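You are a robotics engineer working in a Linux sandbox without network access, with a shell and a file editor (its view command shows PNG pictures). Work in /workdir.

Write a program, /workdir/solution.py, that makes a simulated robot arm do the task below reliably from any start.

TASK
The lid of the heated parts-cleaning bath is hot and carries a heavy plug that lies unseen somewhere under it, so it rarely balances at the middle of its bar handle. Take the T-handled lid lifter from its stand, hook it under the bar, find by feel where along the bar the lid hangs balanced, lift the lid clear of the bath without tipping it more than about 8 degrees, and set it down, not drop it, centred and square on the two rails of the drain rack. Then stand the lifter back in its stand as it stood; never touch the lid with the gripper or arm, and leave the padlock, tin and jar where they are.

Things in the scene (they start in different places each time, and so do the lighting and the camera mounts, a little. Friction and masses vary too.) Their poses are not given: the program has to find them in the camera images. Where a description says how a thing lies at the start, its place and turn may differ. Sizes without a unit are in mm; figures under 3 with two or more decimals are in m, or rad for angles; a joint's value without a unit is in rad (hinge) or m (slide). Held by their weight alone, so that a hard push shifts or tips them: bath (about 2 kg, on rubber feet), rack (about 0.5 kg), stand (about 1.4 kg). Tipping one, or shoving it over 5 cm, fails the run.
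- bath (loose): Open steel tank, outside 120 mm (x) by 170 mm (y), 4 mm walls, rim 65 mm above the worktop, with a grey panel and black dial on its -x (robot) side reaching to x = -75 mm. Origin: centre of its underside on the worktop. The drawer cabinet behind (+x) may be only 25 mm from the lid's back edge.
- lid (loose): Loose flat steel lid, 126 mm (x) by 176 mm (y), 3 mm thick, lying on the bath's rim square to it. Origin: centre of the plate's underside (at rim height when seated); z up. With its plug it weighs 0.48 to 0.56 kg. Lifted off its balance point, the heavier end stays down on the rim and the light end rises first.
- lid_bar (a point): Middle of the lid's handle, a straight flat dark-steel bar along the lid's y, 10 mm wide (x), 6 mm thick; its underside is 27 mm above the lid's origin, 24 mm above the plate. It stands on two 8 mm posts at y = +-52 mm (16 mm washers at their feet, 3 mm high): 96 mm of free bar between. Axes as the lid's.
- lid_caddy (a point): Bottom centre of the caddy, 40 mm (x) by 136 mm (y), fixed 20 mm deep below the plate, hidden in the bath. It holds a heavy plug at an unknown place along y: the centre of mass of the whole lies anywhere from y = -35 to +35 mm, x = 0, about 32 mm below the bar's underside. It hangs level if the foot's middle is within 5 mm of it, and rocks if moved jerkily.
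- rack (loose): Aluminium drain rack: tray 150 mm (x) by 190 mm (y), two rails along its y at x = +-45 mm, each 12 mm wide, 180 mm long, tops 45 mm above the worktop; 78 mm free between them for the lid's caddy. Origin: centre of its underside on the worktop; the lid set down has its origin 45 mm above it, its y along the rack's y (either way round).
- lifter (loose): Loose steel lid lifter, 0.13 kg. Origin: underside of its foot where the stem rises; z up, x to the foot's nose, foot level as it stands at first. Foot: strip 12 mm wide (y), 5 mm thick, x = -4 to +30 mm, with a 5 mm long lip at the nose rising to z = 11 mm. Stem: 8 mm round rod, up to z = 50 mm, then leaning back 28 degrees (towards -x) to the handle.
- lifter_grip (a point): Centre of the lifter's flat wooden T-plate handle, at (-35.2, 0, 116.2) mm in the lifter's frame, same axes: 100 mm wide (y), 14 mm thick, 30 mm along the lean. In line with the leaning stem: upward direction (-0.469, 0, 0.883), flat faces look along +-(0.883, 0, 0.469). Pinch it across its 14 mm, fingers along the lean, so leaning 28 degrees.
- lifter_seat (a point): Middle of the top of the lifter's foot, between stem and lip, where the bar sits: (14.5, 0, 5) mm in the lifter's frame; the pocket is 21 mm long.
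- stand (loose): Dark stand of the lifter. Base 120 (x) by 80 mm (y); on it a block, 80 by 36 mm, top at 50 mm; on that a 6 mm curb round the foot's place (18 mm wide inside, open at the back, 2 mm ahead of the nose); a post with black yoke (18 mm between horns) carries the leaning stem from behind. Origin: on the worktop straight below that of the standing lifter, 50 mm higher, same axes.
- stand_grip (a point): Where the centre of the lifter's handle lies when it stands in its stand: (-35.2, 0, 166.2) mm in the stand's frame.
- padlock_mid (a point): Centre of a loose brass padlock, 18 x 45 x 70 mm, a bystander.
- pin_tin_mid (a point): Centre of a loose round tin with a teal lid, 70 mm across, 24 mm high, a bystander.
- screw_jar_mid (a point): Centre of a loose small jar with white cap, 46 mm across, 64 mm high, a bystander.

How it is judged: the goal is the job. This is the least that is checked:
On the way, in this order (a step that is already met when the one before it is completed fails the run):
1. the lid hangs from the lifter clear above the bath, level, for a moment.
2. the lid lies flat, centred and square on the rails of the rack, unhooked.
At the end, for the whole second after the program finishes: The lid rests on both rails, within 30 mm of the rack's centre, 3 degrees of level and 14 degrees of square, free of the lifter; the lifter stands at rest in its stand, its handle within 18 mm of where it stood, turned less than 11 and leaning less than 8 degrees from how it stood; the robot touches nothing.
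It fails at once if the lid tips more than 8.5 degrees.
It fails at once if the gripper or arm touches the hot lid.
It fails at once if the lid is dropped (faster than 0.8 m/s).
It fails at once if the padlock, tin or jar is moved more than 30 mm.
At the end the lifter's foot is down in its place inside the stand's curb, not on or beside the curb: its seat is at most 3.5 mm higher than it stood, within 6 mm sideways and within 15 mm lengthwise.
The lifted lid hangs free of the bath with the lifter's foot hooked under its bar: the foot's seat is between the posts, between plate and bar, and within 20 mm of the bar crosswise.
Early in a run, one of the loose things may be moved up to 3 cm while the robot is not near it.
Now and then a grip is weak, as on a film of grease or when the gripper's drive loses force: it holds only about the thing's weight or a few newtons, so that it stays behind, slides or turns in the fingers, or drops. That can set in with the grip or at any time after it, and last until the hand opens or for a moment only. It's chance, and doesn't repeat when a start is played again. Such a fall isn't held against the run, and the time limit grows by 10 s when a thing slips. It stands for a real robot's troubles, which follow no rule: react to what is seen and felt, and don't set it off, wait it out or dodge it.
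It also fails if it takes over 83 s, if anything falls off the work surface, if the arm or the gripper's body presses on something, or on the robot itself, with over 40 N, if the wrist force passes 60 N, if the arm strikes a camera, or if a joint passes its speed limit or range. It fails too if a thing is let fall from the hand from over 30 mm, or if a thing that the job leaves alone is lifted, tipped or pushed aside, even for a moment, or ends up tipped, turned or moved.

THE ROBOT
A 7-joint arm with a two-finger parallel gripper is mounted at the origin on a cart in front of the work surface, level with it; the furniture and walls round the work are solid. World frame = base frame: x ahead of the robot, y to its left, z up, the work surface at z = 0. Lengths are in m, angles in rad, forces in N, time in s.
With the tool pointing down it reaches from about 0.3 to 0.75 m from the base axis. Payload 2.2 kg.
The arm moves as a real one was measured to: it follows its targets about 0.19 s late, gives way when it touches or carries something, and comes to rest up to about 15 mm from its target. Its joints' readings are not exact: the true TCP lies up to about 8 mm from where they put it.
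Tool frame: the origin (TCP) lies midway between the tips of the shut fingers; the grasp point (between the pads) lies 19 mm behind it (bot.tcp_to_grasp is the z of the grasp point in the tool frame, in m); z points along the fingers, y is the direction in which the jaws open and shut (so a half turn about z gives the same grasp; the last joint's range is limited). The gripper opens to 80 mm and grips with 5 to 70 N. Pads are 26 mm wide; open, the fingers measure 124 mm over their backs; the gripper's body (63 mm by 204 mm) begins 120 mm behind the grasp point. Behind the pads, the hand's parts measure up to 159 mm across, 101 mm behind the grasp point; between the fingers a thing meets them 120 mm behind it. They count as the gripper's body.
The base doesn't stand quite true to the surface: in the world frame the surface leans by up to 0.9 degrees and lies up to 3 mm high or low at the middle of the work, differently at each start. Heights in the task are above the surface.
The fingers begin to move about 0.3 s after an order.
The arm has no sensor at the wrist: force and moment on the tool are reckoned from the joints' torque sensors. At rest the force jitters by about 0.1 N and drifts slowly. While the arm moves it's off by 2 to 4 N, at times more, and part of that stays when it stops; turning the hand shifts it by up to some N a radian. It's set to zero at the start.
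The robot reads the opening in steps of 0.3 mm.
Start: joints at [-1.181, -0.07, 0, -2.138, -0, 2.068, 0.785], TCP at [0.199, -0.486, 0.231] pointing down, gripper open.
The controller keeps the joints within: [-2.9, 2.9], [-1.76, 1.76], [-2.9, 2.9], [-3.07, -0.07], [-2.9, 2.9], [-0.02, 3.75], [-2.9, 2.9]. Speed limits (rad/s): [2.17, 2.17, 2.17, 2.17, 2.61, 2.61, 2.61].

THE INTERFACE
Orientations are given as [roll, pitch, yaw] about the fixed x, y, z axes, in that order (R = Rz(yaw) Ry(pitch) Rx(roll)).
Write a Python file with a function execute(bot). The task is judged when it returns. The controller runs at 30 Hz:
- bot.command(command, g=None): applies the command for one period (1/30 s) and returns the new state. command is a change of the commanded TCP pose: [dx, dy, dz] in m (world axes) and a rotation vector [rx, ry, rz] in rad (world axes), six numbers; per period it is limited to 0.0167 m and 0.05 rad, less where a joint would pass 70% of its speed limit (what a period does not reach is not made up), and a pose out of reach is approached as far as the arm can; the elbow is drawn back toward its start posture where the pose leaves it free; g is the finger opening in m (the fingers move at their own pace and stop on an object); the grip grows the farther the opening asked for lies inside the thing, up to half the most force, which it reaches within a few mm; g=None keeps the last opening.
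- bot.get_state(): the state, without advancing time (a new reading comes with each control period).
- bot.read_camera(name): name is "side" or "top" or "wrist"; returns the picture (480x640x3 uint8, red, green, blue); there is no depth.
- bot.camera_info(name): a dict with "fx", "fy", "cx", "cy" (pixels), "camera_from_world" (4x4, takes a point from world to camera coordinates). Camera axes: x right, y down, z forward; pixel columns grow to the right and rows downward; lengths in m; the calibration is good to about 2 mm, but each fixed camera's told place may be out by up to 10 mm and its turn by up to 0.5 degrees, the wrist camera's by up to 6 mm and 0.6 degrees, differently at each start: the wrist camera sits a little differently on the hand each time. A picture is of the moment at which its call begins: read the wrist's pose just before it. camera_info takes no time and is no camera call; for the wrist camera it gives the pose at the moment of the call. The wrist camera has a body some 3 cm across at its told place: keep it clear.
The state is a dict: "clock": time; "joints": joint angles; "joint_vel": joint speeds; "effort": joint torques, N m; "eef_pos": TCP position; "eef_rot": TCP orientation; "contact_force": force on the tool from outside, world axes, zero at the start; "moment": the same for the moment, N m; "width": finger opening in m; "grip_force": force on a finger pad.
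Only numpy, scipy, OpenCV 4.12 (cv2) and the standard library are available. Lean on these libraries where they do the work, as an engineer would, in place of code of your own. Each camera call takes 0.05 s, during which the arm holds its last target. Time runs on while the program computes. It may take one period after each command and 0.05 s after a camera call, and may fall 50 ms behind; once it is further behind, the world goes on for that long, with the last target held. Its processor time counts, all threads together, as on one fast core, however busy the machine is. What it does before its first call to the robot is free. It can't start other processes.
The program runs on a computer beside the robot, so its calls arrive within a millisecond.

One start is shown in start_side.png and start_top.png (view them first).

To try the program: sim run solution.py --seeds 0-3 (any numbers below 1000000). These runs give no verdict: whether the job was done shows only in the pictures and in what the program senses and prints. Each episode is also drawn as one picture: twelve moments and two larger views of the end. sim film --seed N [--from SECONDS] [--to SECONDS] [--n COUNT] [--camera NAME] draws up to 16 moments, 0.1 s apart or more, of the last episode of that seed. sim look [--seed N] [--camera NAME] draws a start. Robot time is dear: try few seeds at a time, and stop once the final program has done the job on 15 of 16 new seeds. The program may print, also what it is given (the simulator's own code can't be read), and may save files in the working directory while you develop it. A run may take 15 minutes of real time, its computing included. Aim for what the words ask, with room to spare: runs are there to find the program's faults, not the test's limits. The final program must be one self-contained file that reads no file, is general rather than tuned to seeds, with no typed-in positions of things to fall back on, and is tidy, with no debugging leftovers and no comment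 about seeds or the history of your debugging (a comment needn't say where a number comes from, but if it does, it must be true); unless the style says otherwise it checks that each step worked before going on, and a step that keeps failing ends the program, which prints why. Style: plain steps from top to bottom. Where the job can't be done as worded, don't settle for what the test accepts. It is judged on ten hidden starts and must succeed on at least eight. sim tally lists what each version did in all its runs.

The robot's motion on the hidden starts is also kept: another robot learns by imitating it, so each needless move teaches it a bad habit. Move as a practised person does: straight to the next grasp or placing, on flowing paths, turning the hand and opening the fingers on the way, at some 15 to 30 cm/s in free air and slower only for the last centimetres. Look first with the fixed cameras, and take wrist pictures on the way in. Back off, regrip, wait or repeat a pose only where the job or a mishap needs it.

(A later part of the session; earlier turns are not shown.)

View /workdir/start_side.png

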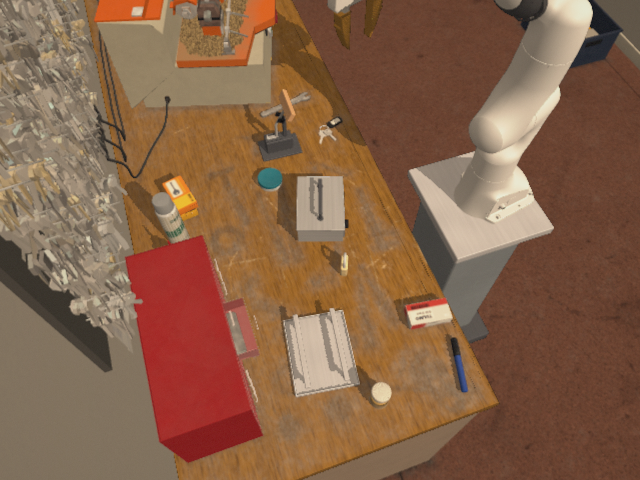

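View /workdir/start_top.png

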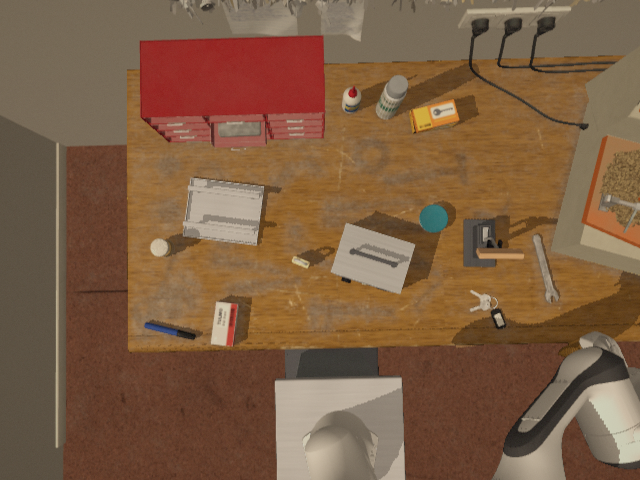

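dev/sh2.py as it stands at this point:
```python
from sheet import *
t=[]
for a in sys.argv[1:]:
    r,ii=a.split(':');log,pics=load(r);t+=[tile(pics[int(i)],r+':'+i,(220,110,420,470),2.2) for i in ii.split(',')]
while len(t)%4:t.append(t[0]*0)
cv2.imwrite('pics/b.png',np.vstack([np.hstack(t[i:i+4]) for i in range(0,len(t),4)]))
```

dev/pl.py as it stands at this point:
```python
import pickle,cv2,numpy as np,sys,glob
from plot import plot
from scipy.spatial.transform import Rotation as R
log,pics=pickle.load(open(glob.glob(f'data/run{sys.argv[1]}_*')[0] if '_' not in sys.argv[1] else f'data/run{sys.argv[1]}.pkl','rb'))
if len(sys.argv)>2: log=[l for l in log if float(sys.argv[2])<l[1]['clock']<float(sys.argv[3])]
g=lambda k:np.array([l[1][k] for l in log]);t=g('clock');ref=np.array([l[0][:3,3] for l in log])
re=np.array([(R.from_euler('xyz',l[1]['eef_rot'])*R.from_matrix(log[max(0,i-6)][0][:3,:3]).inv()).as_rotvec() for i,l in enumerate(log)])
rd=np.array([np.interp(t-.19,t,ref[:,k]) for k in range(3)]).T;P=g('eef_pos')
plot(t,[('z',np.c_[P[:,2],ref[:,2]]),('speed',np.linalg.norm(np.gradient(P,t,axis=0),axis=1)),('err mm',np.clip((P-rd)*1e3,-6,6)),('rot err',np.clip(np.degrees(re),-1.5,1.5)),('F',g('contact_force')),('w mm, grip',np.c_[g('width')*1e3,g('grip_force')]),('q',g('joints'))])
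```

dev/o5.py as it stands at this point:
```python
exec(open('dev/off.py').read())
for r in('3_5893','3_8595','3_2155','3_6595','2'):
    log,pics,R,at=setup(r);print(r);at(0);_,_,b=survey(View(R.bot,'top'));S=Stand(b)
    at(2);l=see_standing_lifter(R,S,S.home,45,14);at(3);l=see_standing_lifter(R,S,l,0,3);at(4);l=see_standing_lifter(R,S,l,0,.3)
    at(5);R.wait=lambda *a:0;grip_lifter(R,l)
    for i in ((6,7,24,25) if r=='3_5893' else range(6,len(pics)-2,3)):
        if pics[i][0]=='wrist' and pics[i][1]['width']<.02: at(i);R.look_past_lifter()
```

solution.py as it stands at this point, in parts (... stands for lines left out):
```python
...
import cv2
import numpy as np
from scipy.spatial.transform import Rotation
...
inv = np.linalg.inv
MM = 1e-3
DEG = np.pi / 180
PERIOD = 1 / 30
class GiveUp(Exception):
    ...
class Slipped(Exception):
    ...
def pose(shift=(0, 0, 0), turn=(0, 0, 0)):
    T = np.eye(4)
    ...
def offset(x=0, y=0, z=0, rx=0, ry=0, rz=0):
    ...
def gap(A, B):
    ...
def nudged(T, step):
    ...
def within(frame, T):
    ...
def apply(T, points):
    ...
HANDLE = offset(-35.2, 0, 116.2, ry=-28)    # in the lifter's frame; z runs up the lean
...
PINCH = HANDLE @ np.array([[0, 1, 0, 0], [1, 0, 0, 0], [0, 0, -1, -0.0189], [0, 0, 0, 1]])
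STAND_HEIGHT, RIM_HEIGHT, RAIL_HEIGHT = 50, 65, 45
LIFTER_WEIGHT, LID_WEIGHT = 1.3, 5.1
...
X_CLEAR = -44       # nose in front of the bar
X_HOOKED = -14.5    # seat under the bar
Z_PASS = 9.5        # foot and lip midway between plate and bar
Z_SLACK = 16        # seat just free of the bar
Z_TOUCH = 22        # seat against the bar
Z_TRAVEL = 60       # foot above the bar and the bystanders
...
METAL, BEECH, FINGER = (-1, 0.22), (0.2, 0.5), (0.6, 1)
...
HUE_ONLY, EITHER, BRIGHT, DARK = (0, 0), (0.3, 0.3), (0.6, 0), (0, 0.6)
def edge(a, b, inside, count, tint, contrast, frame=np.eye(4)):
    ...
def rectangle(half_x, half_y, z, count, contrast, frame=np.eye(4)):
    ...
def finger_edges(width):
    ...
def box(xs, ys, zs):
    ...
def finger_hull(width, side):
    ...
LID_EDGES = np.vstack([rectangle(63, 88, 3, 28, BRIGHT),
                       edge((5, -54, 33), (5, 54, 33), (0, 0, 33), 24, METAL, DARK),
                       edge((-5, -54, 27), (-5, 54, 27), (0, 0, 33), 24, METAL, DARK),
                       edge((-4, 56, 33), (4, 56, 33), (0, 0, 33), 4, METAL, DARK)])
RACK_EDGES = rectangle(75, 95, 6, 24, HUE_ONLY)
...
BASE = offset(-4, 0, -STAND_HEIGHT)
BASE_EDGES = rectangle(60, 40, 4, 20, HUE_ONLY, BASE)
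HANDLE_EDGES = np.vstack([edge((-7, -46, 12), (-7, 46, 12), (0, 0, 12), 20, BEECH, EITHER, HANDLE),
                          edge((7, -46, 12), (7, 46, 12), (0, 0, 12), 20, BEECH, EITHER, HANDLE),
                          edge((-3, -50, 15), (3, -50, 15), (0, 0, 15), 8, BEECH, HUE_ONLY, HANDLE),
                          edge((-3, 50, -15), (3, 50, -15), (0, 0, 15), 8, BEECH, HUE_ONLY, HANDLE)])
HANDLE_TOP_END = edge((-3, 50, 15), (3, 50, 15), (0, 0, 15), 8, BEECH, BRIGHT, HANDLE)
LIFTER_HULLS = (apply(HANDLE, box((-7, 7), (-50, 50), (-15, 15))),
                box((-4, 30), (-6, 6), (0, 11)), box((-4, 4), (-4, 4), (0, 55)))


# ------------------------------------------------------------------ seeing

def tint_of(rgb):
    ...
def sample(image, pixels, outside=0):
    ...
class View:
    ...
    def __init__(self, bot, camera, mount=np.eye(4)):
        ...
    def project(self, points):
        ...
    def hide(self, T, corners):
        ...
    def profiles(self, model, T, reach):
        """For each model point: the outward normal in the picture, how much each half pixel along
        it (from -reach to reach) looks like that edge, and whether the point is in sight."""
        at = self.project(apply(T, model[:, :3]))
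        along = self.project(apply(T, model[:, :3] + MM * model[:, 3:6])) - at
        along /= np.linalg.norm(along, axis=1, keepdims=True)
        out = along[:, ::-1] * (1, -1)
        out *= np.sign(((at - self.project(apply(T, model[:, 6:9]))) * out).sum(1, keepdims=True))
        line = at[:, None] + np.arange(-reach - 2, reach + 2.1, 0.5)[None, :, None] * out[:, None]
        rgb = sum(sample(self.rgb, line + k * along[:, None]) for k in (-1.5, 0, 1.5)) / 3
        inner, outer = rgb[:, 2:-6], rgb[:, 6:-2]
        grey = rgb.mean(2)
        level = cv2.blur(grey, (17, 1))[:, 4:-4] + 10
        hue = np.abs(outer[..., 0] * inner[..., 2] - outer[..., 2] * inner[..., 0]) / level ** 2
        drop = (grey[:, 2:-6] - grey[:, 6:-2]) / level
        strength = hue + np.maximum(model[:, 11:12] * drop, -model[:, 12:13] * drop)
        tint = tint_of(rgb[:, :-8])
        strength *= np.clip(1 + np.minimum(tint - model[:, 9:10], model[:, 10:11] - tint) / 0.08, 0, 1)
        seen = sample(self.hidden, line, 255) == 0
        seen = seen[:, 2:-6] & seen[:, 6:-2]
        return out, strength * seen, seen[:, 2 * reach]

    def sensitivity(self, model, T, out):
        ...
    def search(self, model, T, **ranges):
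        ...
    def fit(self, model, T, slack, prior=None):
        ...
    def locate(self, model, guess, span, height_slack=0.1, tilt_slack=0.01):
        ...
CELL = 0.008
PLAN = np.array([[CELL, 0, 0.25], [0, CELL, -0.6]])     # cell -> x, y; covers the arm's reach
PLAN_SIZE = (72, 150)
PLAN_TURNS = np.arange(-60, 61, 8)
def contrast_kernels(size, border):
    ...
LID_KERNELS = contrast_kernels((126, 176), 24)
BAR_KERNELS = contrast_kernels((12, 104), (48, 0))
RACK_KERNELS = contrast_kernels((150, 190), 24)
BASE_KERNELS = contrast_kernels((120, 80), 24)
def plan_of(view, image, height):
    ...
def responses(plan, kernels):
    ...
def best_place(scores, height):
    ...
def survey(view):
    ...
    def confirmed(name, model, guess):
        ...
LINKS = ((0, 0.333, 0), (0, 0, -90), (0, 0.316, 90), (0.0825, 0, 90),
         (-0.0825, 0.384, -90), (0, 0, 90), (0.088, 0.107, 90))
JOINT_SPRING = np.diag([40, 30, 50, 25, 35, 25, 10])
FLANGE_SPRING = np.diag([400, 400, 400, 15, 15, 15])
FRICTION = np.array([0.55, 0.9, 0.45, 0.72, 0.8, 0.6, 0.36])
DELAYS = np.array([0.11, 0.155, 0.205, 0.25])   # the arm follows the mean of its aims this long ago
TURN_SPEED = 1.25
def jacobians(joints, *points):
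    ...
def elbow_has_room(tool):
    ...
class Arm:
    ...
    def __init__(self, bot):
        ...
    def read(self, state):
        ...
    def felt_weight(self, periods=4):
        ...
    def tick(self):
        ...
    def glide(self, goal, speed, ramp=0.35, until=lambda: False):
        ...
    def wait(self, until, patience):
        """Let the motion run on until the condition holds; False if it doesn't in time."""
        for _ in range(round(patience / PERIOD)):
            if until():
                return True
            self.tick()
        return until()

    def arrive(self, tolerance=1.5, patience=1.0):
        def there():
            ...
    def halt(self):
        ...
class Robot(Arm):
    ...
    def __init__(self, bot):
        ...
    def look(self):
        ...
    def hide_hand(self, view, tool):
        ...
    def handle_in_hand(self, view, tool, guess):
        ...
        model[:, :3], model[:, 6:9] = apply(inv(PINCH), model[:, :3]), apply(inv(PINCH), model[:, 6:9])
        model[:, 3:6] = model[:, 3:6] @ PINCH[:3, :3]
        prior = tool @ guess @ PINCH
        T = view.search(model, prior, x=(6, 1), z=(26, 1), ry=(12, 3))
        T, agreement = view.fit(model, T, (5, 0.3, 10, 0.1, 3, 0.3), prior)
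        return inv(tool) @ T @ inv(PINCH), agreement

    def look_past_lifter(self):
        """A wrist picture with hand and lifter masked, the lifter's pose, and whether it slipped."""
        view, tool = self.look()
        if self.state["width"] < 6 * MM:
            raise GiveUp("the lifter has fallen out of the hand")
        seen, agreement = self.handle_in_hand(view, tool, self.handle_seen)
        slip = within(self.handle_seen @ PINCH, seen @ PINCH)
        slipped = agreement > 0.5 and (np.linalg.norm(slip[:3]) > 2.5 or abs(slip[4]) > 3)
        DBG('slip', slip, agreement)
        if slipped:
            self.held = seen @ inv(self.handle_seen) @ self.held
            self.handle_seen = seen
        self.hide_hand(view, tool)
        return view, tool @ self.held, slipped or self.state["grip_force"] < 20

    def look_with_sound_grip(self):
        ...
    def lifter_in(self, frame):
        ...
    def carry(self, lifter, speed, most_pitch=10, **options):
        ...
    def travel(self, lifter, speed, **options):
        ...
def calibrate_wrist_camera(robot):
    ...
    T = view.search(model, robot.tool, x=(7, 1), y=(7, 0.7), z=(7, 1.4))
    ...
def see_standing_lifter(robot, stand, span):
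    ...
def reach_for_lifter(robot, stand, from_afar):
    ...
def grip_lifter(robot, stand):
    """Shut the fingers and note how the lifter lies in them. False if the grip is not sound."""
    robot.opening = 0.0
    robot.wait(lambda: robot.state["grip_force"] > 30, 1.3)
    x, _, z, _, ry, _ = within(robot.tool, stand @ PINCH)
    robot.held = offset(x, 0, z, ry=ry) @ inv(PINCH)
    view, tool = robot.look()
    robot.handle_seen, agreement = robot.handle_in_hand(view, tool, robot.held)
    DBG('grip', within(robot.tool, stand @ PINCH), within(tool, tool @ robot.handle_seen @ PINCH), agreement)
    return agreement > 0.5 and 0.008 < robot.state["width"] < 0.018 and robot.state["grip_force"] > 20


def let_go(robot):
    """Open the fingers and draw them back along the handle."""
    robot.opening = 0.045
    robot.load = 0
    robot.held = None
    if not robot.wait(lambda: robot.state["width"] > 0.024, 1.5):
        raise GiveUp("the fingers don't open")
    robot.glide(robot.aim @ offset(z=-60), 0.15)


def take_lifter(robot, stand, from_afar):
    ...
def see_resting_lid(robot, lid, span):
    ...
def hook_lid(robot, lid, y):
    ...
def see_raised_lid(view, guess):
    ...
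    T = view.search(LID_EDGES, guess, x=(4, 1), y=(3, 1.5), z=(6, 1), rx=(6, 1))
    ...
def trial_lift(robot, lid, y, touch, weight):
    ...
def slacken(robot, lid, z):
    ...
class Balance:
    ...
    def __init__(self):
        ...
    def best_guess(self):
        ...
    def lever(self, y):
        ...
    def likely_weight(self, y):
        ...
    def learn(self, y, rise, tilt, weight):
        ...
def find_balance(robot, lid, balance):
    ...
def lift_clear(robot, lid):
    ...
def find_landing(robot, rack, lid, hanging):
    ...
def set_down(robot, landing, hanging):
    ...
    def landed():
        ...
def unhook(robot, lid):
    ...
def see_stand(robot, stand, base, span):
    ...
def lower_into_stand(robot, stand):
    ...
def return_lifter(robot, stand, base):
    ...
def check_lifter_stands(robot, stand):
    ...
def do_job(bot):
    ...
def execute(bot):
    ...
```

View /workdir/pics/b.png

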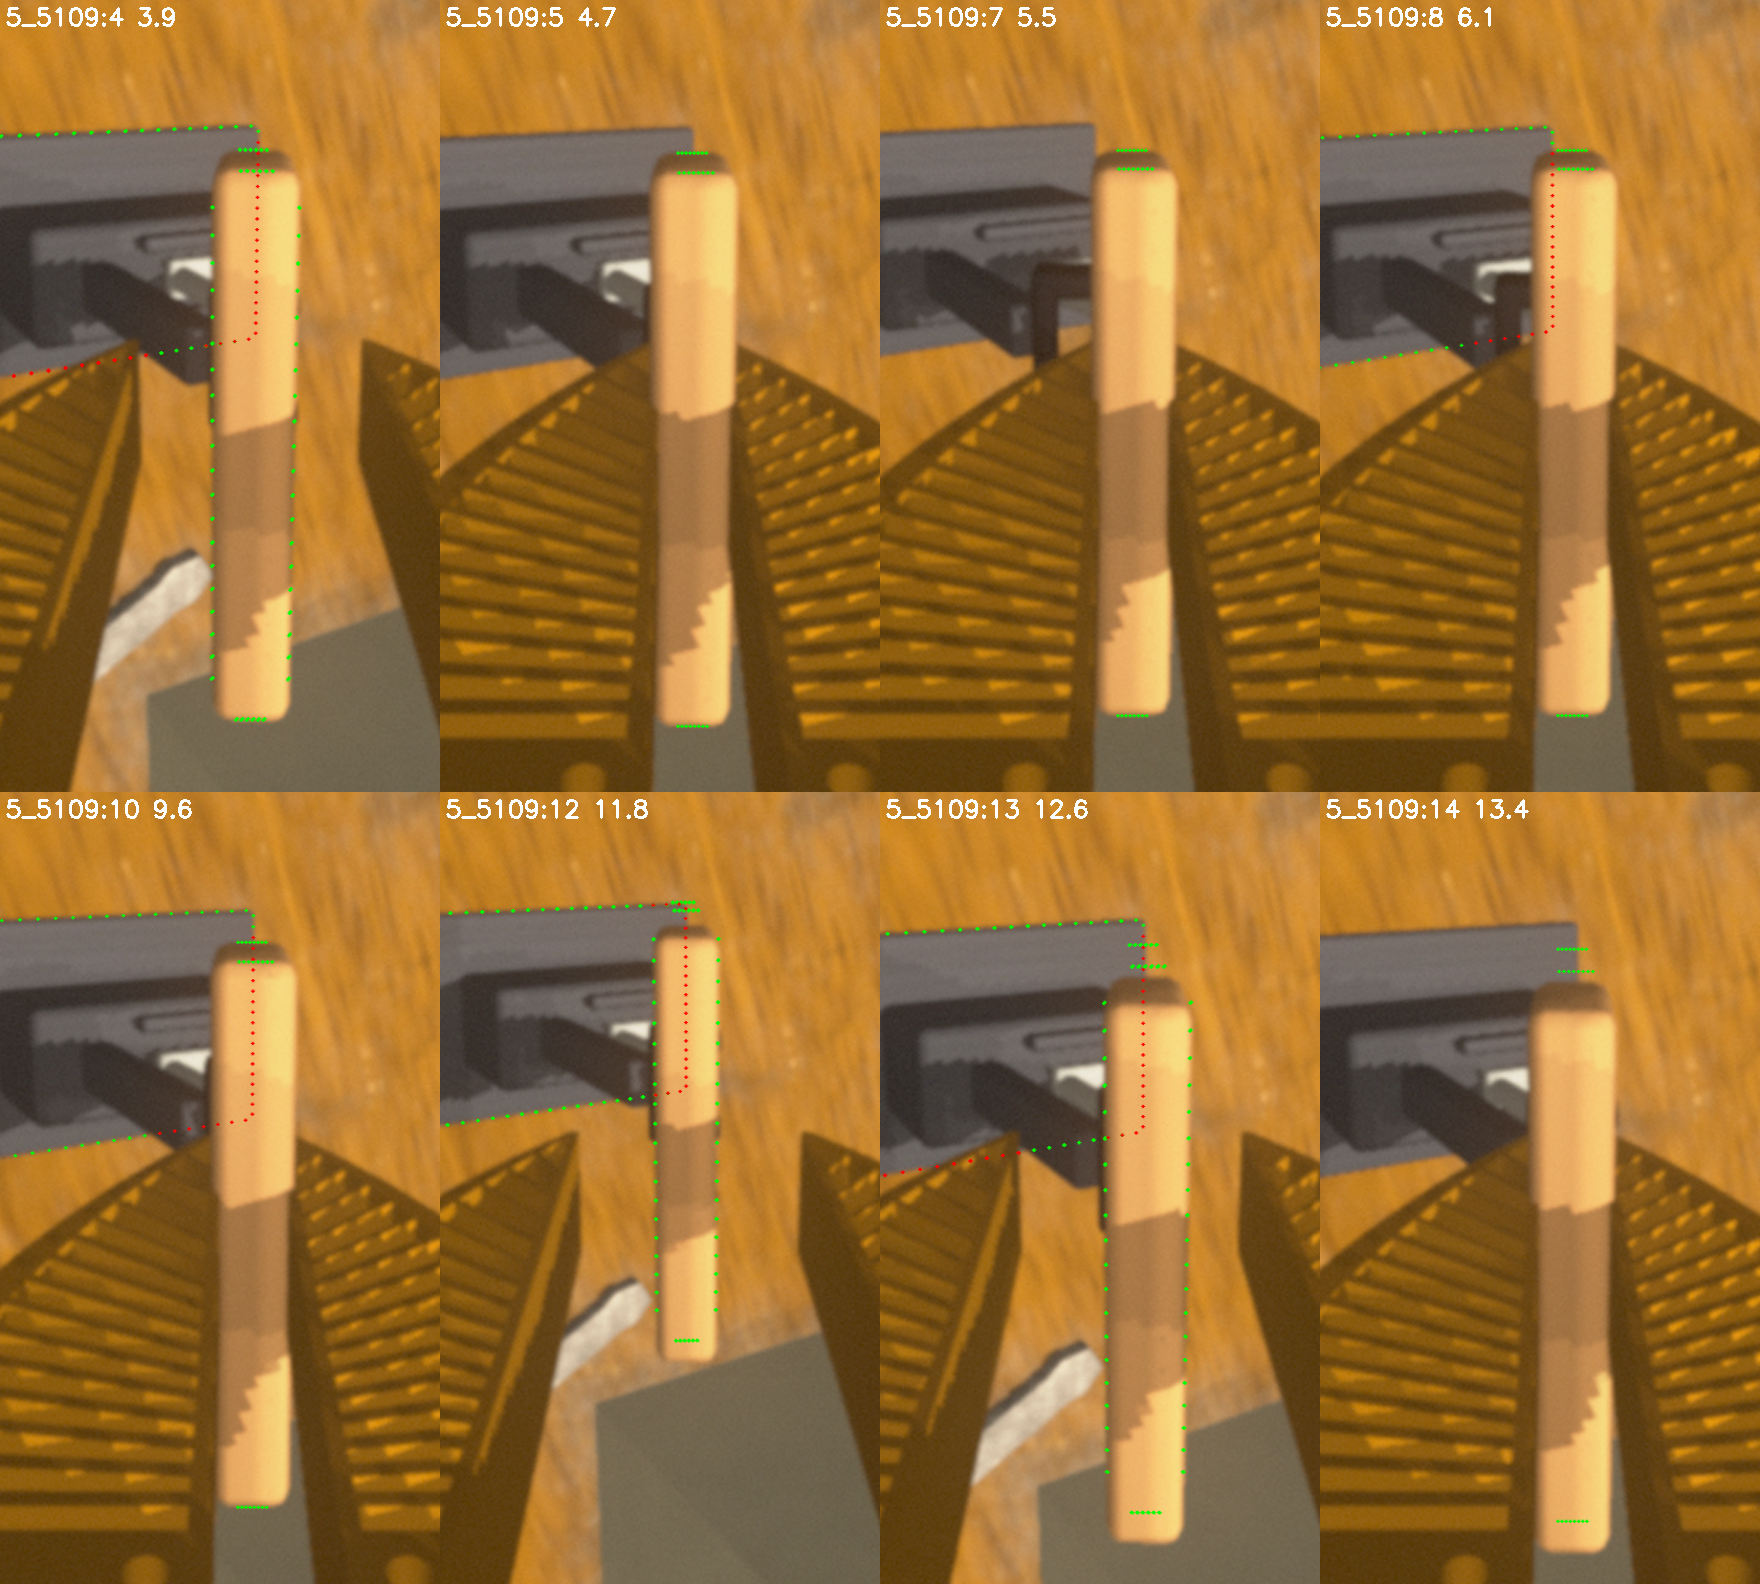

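```bash
cd /workdir && export OPENBLAS_NUM_THREADS=1; cp dev/work.py dev/work_t5.py; python3 - <<'E'
exec(open('dev/ed.py').read())
rep('''HUE, ANY, HUE_OR_BRIGHT, BRIGHT, DARK = (1, 0, 0), (1, 0.3, 0.3), (1, 0.6, 0), (0, 0.6, 0), (0, 0, 0.6)
''','''HUE, ANY, HUE_OR_BRIGHT, DARK = (1, 0, 0), (1, 0.3, 0.3), (1, 0.6, 0), (0, 0, 0.6)
CREASE = (-0.9, 0.8, 0)     # the same stuff on both sides
''')
rep("(50, 15, BRIGHT))","(50, 15, CREASE))")
rep('''        tint = tint_of(rgb[:, :-8])
        strength *= np.clip(''','''        tint = tint_of(rgb[:, :-8])
        strength = strength.clip(0) * np.clip(''')
between("        DBG('slip',","        seen = inv(tool) @ best",'''        DBG('slip', within(before, best)[[0, 2, 4]], support, least)
        if support < 0.4 or least > 3:
            best, support = before @ offset(z=least), 0.5
            for handicap, ranges in ((0, dict(z=(6, 0.5))), (0.2, dict(x=(8, 1), z=(10, 1), ry=(16, 2)))):
                T = view.search(HANDLE_ENDS, before @ offset(z=least + 5), **ranges)
                T, agreement = view.fit(HANDLE_ENDS, T, PINCH_SLACK)
                if agreement - handicap > support:
                    best, support = T, agreement - handicap
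        x, _, z, _, ry, _ = within(before, best)
        if max(abs(x), z, abs(ry)) < 2:
            return False
        DBG('SLIP', within(before, best)[[0, 2, 4]], support)
''')
between("        seen = inv(tool) @ best","        return True\n\n    def look_past","        self.held = inv(tool) @ best @ inv(PINCH)\n")
rep("before = tool @ self.handle_seen","before = tool @ self.held @ PINCH")
rep("        self.handle_seen = None     # where the camera last made out HANDLE_ENDS, in the tool frame\n","")
between("    view, tool = robot.look()\n    seen, agreement","def let_go",'''    robot.slips = 0
    DBG('grip', within(robot.tool, lifter @ PINCH))
    return robot.state["width"] < 0.018 and robot.grip_is_firm()


''')
rep("x=(10, 1), rz=(4, 2)), level)","x=(10, 1), y=(8, 1), rz=(4, 2)), level)")
save()
E
cat > dev/o8.py <<'E'
exec(open('dev/off.py').read())
for r in sys.argv[1:]:
    log,pics,R,at=setup(r);print(r);at(0);_,_,b=survey(View(R.bot,'top'));S=Stand(b);R.wait=lambda *a:0
    at(2);l=see_standing_lifter(R,S,S.home,45,14);at(3);l=see_standing_lifter(R,S,l,0,3);at(4);l=see_standing_lifter(R,S,l,0,.3)
    at(5);grip_lifter(R,l);out=[];D=DBG
    def DBG(*a):out.append(('' if a[0]=='slip' else 'SLIP')+str(a[1])+('' if len(a)<4 or (a[2]>.6 and a[3]==0) else '(%.1f %d)'%a[2:]))
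    for i in range(5,len(pics)):
        if pics[i][0]!='wrist':continue
        if pics[i][1]['width']>.02:break
        at(i);R.look_past_lifter()
    DBG=D;print(' '.join(out))
E
python3 dev/o8.py 5_8108 5_4759 5_1911 5_5475 5_5109 4_5893 4_6595 4_8502 4_9979 3_8595 3_2155 2_8520
```

```text
    mount [-3.2 -4.   2.6  0.3  0.1 -0.2] 0.96
5_8108
    standing [ 531.2 -332.6   51.4   -0.7    0.5  -20.9] 0.86 [-0.  -0.1  0.  -0.   0.  -0.2] 1.0
    standing [ 532.  -331.9   51.1   -0.6    0.4  -21. ] 0.88 [-0.   0.   0.  -0.   0.  -0.1] 0.96
    standing [ 532.1 -331.    50.9   -0.6    0.4  -20.9] 0.93 [ 0.3  0.3  0.  -0.   0.  -0.1] 0.94
    grip [ 0.4 -0.8 -0.6 -0.   0.  -0. ]
[-0.3  0.4 -0.1] [-0.2 -0.7 -0.2] [-0.2 -0.7 -0.2] [-0.6  0.7 -0.1] [-0.6  0.7 -0.1] [-0.6  0.7 -0. ] [-0.4 -0.6 -0.2] [-0.3  1.  -0. ] [-0.4  1.1  0.2] [-0.4  0.7  0.1] [-0.3  0.8 -0.1] [-0.4  0.8  0.1]
    mount [-4.6  2.   1.6 -0.4  0.1 -0. ] 1.0
5_4759
    standing [ 464.7 -414.9   52.1   -1.8   -0.3   -6.8] 0.74 [-0.  -0.2 -0.   0.  -0.  -0.5] 1.0
    standing [ 465.6 -415.1   51.    -1.5   -0.4   -7.6] 0.78 [ 0.   0.1 -0.   0.  -0.  -0.1] 0.94
    standing [ 465.8 -414.5   51.3   -1.5   -0.4   -7.7] 0.69 [ 0.2  0.6  0.  -0.   0.   0. ] 0.94
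    grip [-2.4 -0.2  2.7  0.3  0.7  0.1]
[-0.6  0.9  0.3] [-0.6  0.9  0.3] [-0.1  0.5  0.1](0.4 0) [-0.9  1.1  0.5] [-0.8  0.8  0.4](0.6 0) [-0.6  0.4  0.2] [-0.5  0.5  0.1] [-0.9  1.   0.5] [-0.6  0.5  0.2](0.5 0) [-0.6  1.   0.3] [-0.2  0.6  0.1](0.5 0)
    mount [-0.2 -1.5 -2.2 -0.  -0.1 -0.3] 0.93
5_1911
    standing [ 470.6 -402.6   44.7   -0.6   -0.     1.1] 0.88 [ 0.   0.   0.   0.  -0.  -0.1] 1.0
    standing [ 470.9 -401.6   47.1   -0.5   -0.4    0.9] 0.84 [ 0.   0.1 -0.   0.   0.   0. ] 0.98
    standing [ 471.2 -400.5   47.1   -0.5   -0.4    0.9] 0.79 [ 0.2  0.2 -0.   0.  -0.   0. ] 0.94
    grip [ 0.9 -0.5 -0.4 -0.  -0.   0.1]
[-0.2  0.5 -0.3] [-0.2  0.6 -0.4] [-0.2  0.6 -0.4] [ 0.8  1.5 -0.2] [ 0.8  1.5 -0.2] [ 0.8  1.3 -0.1] [ 0.8  1.4 -0.1] [ 0.8  1.5 -0.1] [ 0.3 -1.8 -1.2](0.4 0) [ 0.8  1.3 -0.1] [ 0.8  1.5 -0. ] [ 0.8  1.5 -0.1] [ 0.8  1.3 -0.1] [ 0.8  1.5 -0.1] [ 0.8  1.5 -0.1] [ 0.8  1.5 -0. ](0.6 0) [ 0.8  1.4 -0.1] [ 0.8  1.1 -0.2] [ 0.8  1.1 -0.2] [ 0.8  1.1 -0.3] [ 0.8  1.1 -0.3]
    mount [-1.2 -1.8 -2.1 -0.3  0.1  0.3] 0.96
5_5475
    standing [ 460.5 -292.7   48.7   -1.     0.3  -17.8] 0.9 [-0.1 -0.   0.  -0.   0.  -0.4] 1.0
    standing [ 460.8 -291.    52.1   -1.3    0.1  -18.3] 0.9 [ 0.1 -0.  -0.   0.  -0.   0. ] 0.96
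    standing [ 461.4 -289.9   51.6   -1.2    0.   -18.3] 0.74 [ 0.2  0.6 -0.   0.  -0.   0. ] 0.96
    grip [ 0.8 -0.5 -0.4 -0.   0.  -0.1]
[-0.3 -1.  -0.7] [-0.3 -0.4 -0.7] [-0.4  0.1 -0.6] [-0.5  0.4 -0.6] [-0.5  0.7 -0.4] [-0.5  0.7 -0.5] [-0.4  0.4 -0.4] [-0.1  1.6 -0.1] [-0.1  1.5 -0.1] [-0.2  1.5 -0.3] [-0.1  1.5 -0.2]
    mount [ 0.5  2.6 -2.  -0.1  0.3 -0. ] 0.9
5_5109
    standing [ 511.1 -378.7   52.3   -1.4    0.4  -16.4] 0.9 [-0.  -0.1 -0.  -0.   0.  -0.1] 1.0
    standing [ 511.2 -378.7   52.3   -1.3    0.4  -16.6] 0.86 [ 0.   0.  -0.   0.  -0.  -0.2] 0.96
    standing [ 511.  -377.9   52.9   -1.3    0.4  -16.7] 0.83 [ 0.3  0.5 -0.1  0.  -0.   0. ] 0.94
    grip [ 0.8 -1.2 -0.4 -0.  -0.   0.2]
[-0.1 -0.1 -0.3] [-0.1 -0.1 -0.3] [ 0.2  2.3 -0.4] SLIP[ 0.2  2.3 -0.4] [-0.3  0.5 -0.3] [-0.3  0.5 -0.2] [-0.2  0.4 -0. ]
    mount [-4.1  1.1  0.1 -0.2  0.2  0.2] 1.0
4_5893
    standing [ 527.7 -369.2   46.3   -0.7   -0.1    0.2] 0.97 [-0.   0.1 -0.   0.  -0.  -0. ] 0.98
    standing [ 527.9 -368.4   46.3   -0.6   -0.2    0.1] 0.86 [ 0.   0.  -0.   0.  -0.  -0.1] 0.94
    standing [ 528.3 -367.8   46.3   -0.6   -0.2   -0. ] 0.81 [ 0.1  0.6 -0.1  0.  -0.   0.1] 0.94
    grip [ 0.8 -0.4 -1.1 -0.1 -0.2  0.1]
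[-0.2  0.  -0.7] [-0.2  0.1 -0.7] [ 0.1  0.1 -1. ](0.7 3) [ 0.6  0.3 -0.6](0.3 0) SLIP[ -7.3  12.8 -10. ] [ 0.1 -0.1  0. ]
    mount [ 1.6  0.1  3.9  0.2  0.1 -0.1] 1.0
4_6595
    standing [ 692.1 -141.2   50.5   -0.8    0.6    0.3] 0.59 [ 0.3 -1.8 -0.  -0.  -0.  -0.2] 1.0
    standing [ 691.9 -141.3   53.6   -1.2    0.2    0.4] 0.97 [ 0.1 -0.1 -0.1  0.  -0.  -0.2] 0.96
    standing [ 691.5 -140.7   54.    -1.2    0.2    0.5] 0.97 [ 0.4  0.  -0.1  0.  -0.  -0.3] 0.93
    grip [-0.  -0.6 -0.6 -0.  -0.  -0. ]
[-0.2  0.  -0.3] [-0.2 -0.3 -0.4] [-0.5  0.1 -0.6] [-0.4 -0.  -0.4] [-0.5  0.5 -0.4] [-0.3  0.  -0.2] [-0.3  1.7 -0.2] [-0.3  1.6 -0.2] [-0.3  1.4 -0.2] [-0.2  1.4 -0.3] [-0.2  1.7 -0.1] [-0.1  1.3 -0.4] [ 0.1  1.1 -0.3]
    mount [ 4.7  1.6  1.7 -0.1  0.1  0.2] 0.99
4_8502
    standing [ 666.4 -220.3   45.6   -0.     0.1  -14.7] 0.91 [-0.  -0.1 -0.  -0.  -0.  -0.1] 1.0
    standing [ 666.4 -219.3   47.6    0.    -0.2  -14.8] 0.95 [ 0.1  0.1 -0.   0.  -0.   0. ] 0.98
    standing [ 666.1 -218.6   48.     0.    -0.2  -14.7] 0.88 [ 0.3  0.2 -0.1  0.  -0.   0. ] 0.93
    grip [ 0.4 -0.7 -0.7 -0.  -0.   0.1]
[-0.1  0.  -0.3] [-0.1  0.  -0.5] [-0.1 -0.2 -0.5] [-0.1 -0.2 -0.3] [-0.2 -0.1 -0.4] [ 0.   0.2 -0.2] [-0.2  0.3 -0.4] [-0.2  0.1 -0.3] [-0.2  0.2 -0.4] [-0.2  0.4 -0.4] [-0.2  0.3 -0.4] [-0.2  0.2 -0.5] [-0.2  0.4 -0.3] [-0.2  0.  -0.4] [-0.4  0.3 -0.5] [-0.4 -0.  -0.7] [ 0.2 -0.4 -0.1] [-0.1  0.  -0.3]
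    mount [-0.   1.7 -5.1  0.2  0.1 -0.1] 1.0
4_9979
    standing [ 517.4 -332.8   52.1   -1.     0.7  -23.5] 0.95 [-0.  -0.1 -0.  -0.  -0.  -0.2] 1.0
    standing [ 518.5 -331.9   51.9   -1.1    0.7  -23.6] 0.97 [ 0. -0. -0. -0. -0. -0.] 0.98
    standing [ 518.6 -330.9   52.1   -1.1    0.6  -23.6] 0.9 [ 0.3  0.5 -0.   0.  -0.   0. ] 0.94
    grip [ 0.2 -0.8 -0.5 -0.1 -0.  -0. ]
[-0.3  0.5 -0.3] [-0.3 -0.9 -0.6] [-0.6 -0.5 -0.7] [-0.4 -0.8 -0.6] [-0.6  0.4 -0.6] [-0.3 -0.7 -0.4] [-0.6 -0.5 -0.7] [-0.6 -0.6 -0.7] [-0.6 -0.5 -0.7] [-0.6 -0.2 -0.7] [-0.6  0.1 -0.7] [-0.5 -0.4 -0.6] [-0.3 -0.9 -0.5] [-0.3 -0.9 -0.5]
    mount [-2.3 -4.1 -1.4  0.2  0.1 -0.2] 0.97
3_8595
    standing [ 578.5 -388.6   51.5   -1.1    0.8  -21.2] 0.91 [-0.  -0.2  0.  -0.   0.  -0.3] 1.0
    standing [ 579.2 -388.    51.4   -1.     0.7  -21.4] 0.9 [ 0.   0.   0.   0.   0.  -0.1] 0.94
    standing [ 578.7 -387.3   51.8   -1.     0.6  -21.5] 0.88 [ 0.7  0.1 -0.1  0.  -0.  -0. ] 0.93
    grip [ 0.3 -1.3  0.   0.5 -1.4  0. ]
[-0.1 -0.1 -0.1] [-0.1 -0.1 -0.3] [-0.   0.2 -0. ] [-0.2  0.4  0. ] [-0.2  0.5  0.1] [-0.1  0.3  0.1] [-0.2  0.1 -0. ] [-0.2  0.3  0. ] [-0.2  0.5  0.1] [-0.2  0.5  0.1] [-0.2  0.1  0. ] [-0.3  0.3 -0. ] [-0.4  0.3 -0.2] [-0.3  0.2 -0.2] [-0.1 -0.1 -0.2] [-0.1 -0.1 -0.3]
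    mount [ 0.1  0.1 -2.7  0.2 -0.2 -0.1] 1.0
3_2155
    standing [ 601.4 -342.9   49.5   -0.4   -0.8  -17.2] 0.83 [ 0.1 -0.2 -0.   0.  -0.  -0.5] 1.0
    standing [ 601.9 -342.3   49.7   -0.4   -0.9  -17.2] 0.95 [ 0.1 -0.2 -0.   0.  -0.  -0.4] 0.98
    standing [ 602.  -341.9   50.2   -0.4   -0.9  -17.3] 0.91 [ 0.4  0.3 -0.1  0.  -0.  -0.2] 0.96
    grip [ 0.8 -0.6 -0.  -0.8 -0.3  0.2]
[-0.1 -0.1 -0.5] [ 0.1 -0.3 -0.4] [-0.3  0.3 -0.6] [-0.1 -0.5 -0.5] [-0.2 -0.4 -0.6] [-0.1 -0.6 -0.4] [-0.2 -0.5 -0.6] [-0.2 -0.5 -0.5] [-0.2 -0.4 -0.6] [-0.2 -0.3 -0.6] [-0.2 -0.5 -0.5] [-0.3  0.6 -0.4] [-0.3  0.6 -0.4] [-0.3  0.5 -0.5] [ 0.  -0.7 -0.5] [ 0.2 -1.  -0.4]
    mount [-3.2  1.6 -2.2  0.5  0.2 -0.2] 0.94
2_8520
    standing [ 579.  -313.5   50.6   -0.7    0.2   -2.4] 0.91 [ 0.  -0.1 -0.   0.  -0.  -0.4] 1.0
    standing [ 579.6 -312.7   50.8   -0.6    0.1   -2.5] 0.9 [ 0.  -0.1 -0.   0.  -0.  -0.3] 0.96
    standing [ 579.6 -311.8   51.3   -0.6    0.    -2.5] 0.88 [ 0.4  0.1 -0.1  0.  -0.  -0.2] 0.92
    grip [ 0.7 -1.1  0.   0.1 -0.8  0.1]
[-0.1  0.1 -0.2] [-0.2  0.2 -0.2] [-0.3  0.6 -0.4] [-0.2  0.5 -0.2] [-0.5  0.4 -0.5] [-0.2  0.  -0.3] [-0.5  0.4 -0.4] [-0.5  0.5 -0.4] [-0.5  0.2 -0.4] [-0.3  0.7 -0.3] [-0.3  0.3 -0.3] [-0.1 -0.1 -0.2] [-0.2  0.3 -0.2] [-0.2  0.2 -0.3]
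```

```bash
cd /workdir && export OPENBLAS_NUM_THREADS=1; python3 dev/sh2.py 4_5893:5,7,8,9; python3 dev/pl.py 4_5893 4 12
```

View /workdir/pics/b.png

View /workdir/pics/a.png

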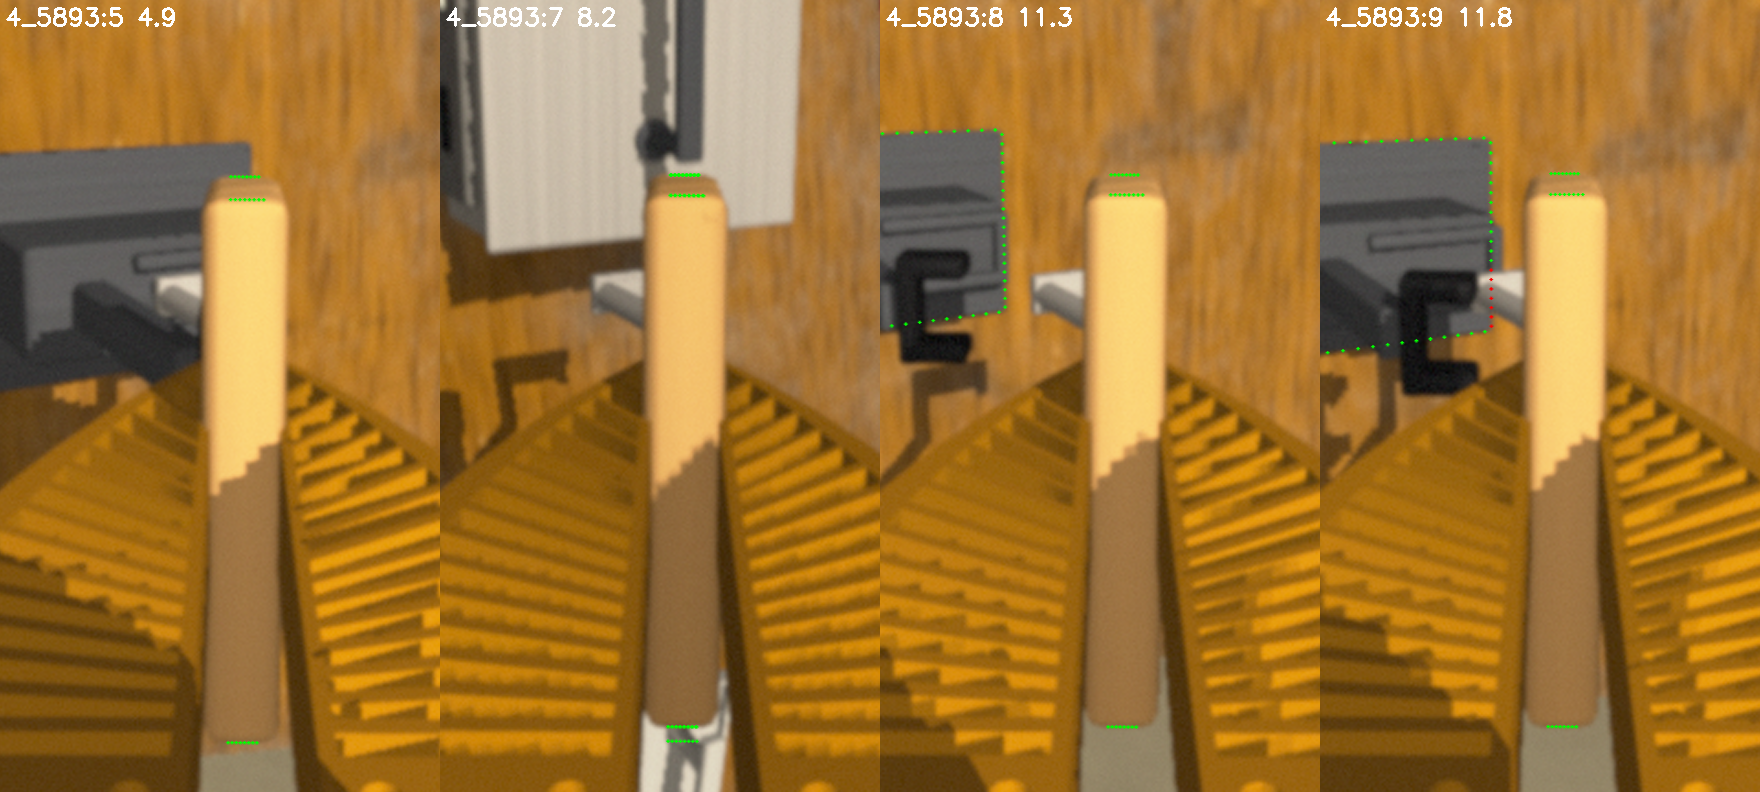

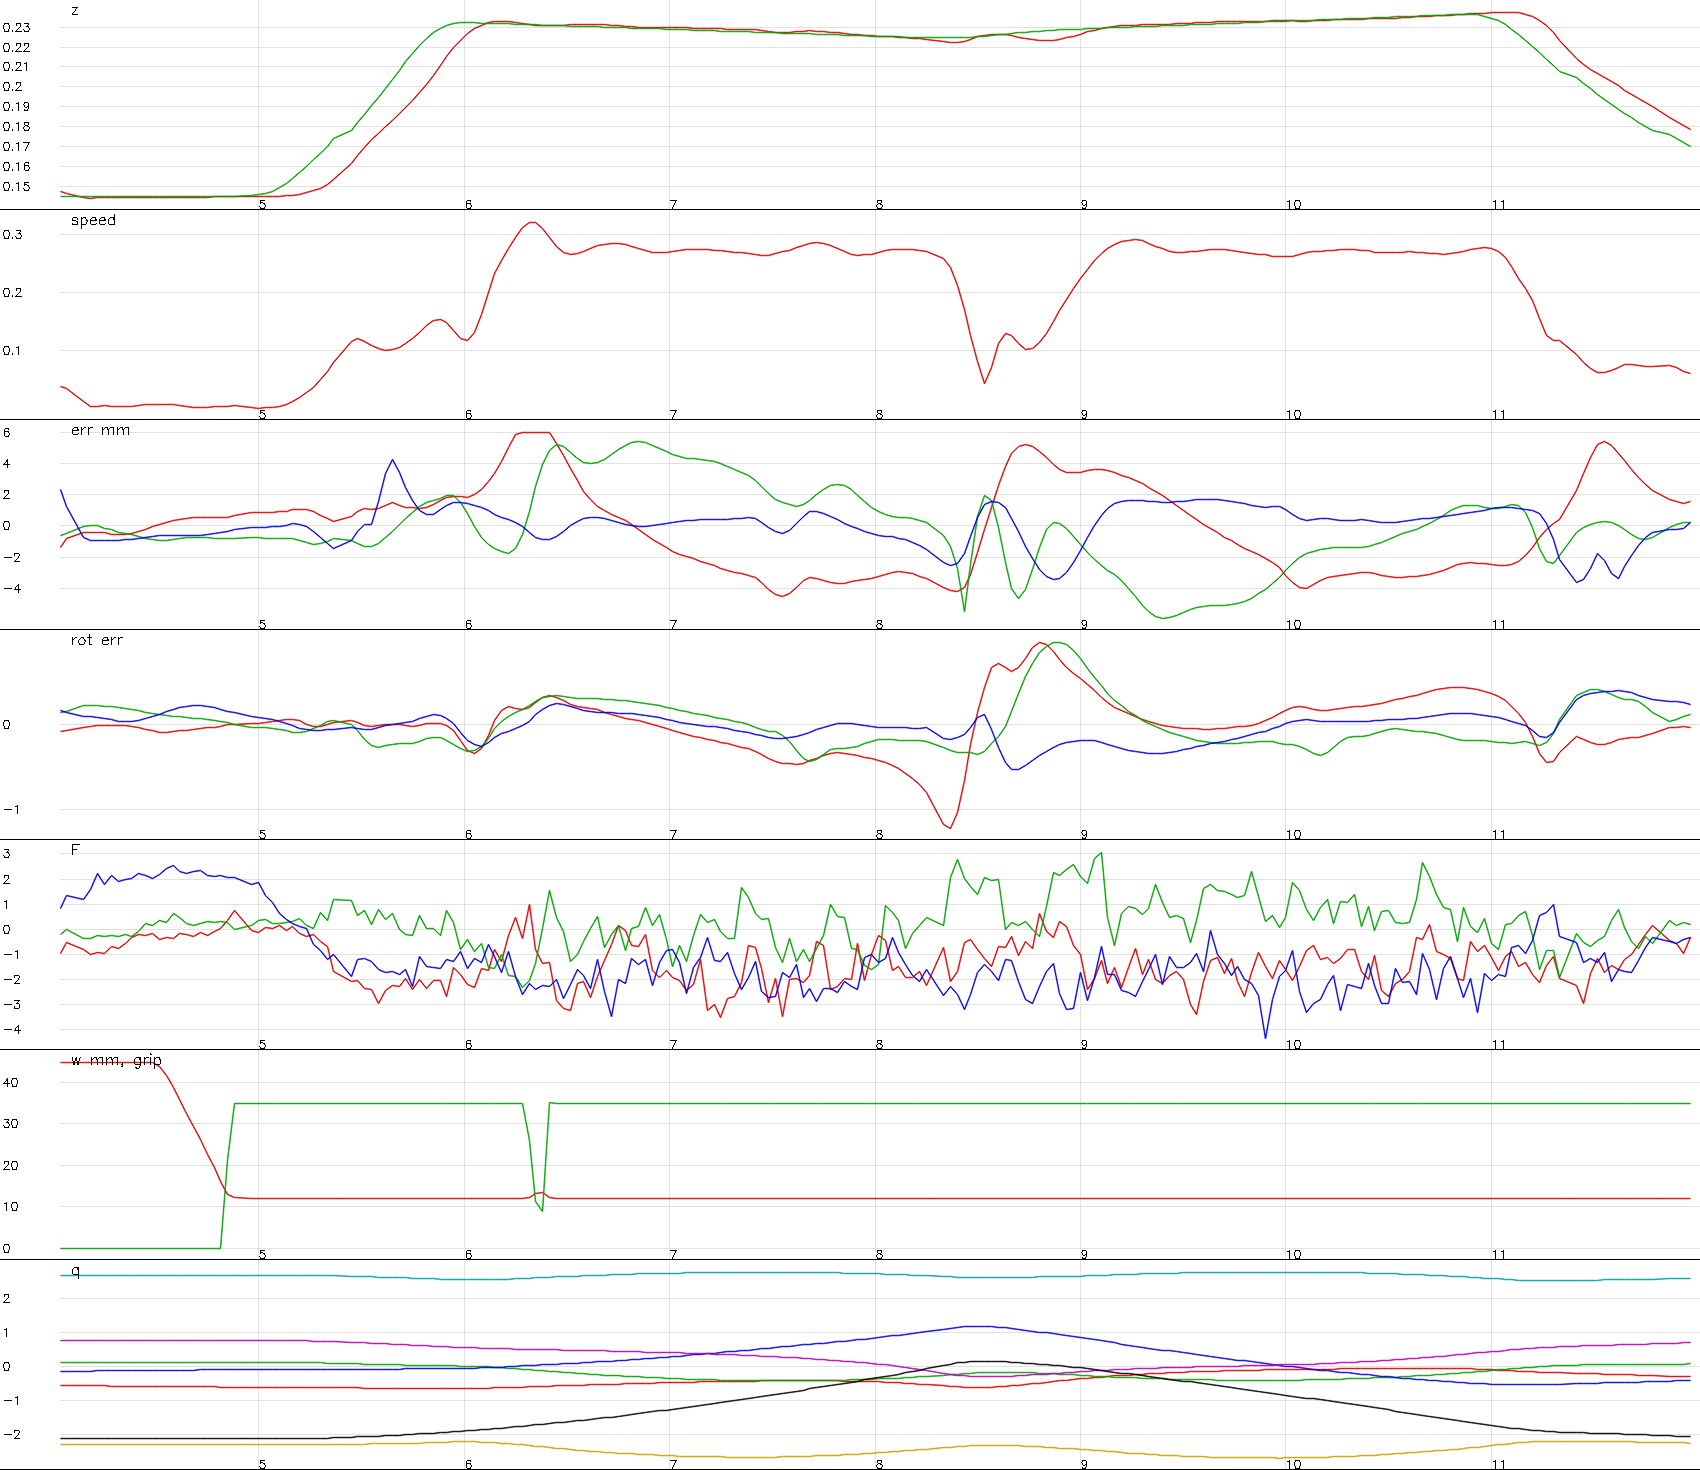

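```bash
cd /workdir && export OPENBLAS_NUM_THREADS=1; python3 - <<'E'
exec(open('dev/ed.py').read())
between("    def follow_slip(","    def look_past_lifter",'''    def follow_slip(self, view, tool):
        """Bring the lifter's pose in the hand up to date; True if it has slid. Anything but beech,
        where the handle's far end would be after a slide, means that it slid further than that."""
        slides = np.arange(0, 35, 0.5)
        spots = apply(self.held, FAR_END) + np.outer(slides, (0, 0, MM))[:, None]
        tints = tint_of(sample(view.rgb, view.project(apply(tool, spots))).mean(1))
        slide = slides[(tints < 0.17) | (tints > 0.52)].max(initial=0)
        DBG('slip', slide)
        if slide < 2.5:
            return False
        self.held = offset(z=slide + 0.5) @ self.held
        return True

''')
between("# The ends of the handle in the frame","LIFTER_HULLS =","FAR_END = apply(HANDLE, box(range(-3, 4), [-50], [15]))\n")
rep("END_EDGES = ((-50, 15, ANY), (50, -15, ANY), (50, 15, CREASE))     # y, z and contrast; the far end first\n","")
rep("for y, z, contrast in END_EDGES])","for y, z, contrast in ((-50, 15, ANY), (50, -15, ANY), (50, 15, CREASE))])")
rep('''        x, _, z, _, ry, _ = within(np.eye(4), self.held @ PINCH)
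        small = self.slips == 1 and self.load == LIFTER_WEIGHT and np.hypot(x, z) < 10 and abs(ry) < 5
''','''        small = self.slips == 1 and self.load == LIFTER_WEIGHT and (self.held @ PINCH)[2, 3] < 10 * MM
''')
save()
E
cat > dev/o8.py <<'E'
exec(open('dev/off.py').read())
def DBG(*a):
    if a[0]=='slip':out.append('%d:%g'%(i,a[1]))
for r in sys.argv[1:]:
    log,pics,R,at=setup(r);at(0);_,_,b=survey(View(R.bot,'top'));S=Stand(b);R.wait=lambda *a:0;out=[]
    at(2);l=see_standing_lifter(R,S,S.home,45,14);at(3);l=see_standing_lifter(R,S,l,0,3);at(4);l=see_standing_lifter(R,S,l,0,.3)
    at(5);grip_lifter(R,l)
    for i in range(5,len(pics)):
        if pics[i][0]!='wrist':continue
        if pics[i][1]['width']>.02 or pics[i][1]['width']<.006:break
        at(i);R.look_past_lifter()
    print(r,' '.join(out))
E
python3 dev/o8.py 5_8108 5_4759 5_1911 5_5475 5_5109 4_5893 4_6595 4_8502 4_9979 3_8595 3_2155 2_8520 3_5893 3_6595
```

```text
5_8108 5:0 6:0 7:0 8:0 9:0 10:0 11:0 12:0 13:0 14:0 15:0 16:0
5_4759 5:0 6:0 7:0 8:0 9:0 10:0 11:0 12:0 13:0 14:0 15:0
5_1911 5:0 6:0 7:0 8:2 9:0 10:0 11:0 12:0 13:0 14:0 15:2 16:2 17:1.5 18:1.5 19:2 20:1.5 22:2 23:1.5 24:1 25:1 26:1
5_5475 5:0 6:0 7:0 8:0 9:0 10:0 11:0 12:1.5 13:1 14:0 15:0.5
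5_5109 5:0 6:0 7:0 8:0 9:0 10:0
4_5893 5:0 6:0 7:3.5 8:0 9:0
4_6595 5:0 6:0 7:0 8:0 9:0 10:0 11:1.5 12:1 13:1 15:0 16:0 17:0.5 18:0.5
4_8502 5:0 6:0 7:0 8:0 9:0 10:0 11:0 12:0 13:0 14:0 15:0 16:0 17:0 18:0 20:0 21:0 22:0 23:0
4_9979 5:0 6:0 7:0 8:0 9:0 10:0 11:0 12:0 13:0 14:0 16:0 17:0 18:0 19:0
3_8595 5:0 6:0 7:0 8:0 9:0 10:0 11:0 12:0 13:0 14:0 15:0 17:0 18:0 19:0 20:0 21:0
3_2155 5:0 6:0 7:0 8:0 9:0 10:0 11:0 12:0 13:0 14:0 15:0 17:0 18:0 19:0 20:0 21:0
2_8520 5:0 6:0 7:0 8:0 9:0 10:0 11:0 12:0 13:0 14:0 16:0 17:0 18:0 19:0
3_5893 5:0 6:0 7:0
3_6595 5:0 6:0 7:0 8:0 9:0 10:0 11:0 12:0 13:0 14:0 15:0 16:0 17:0 18:0 19:0 20:0
```

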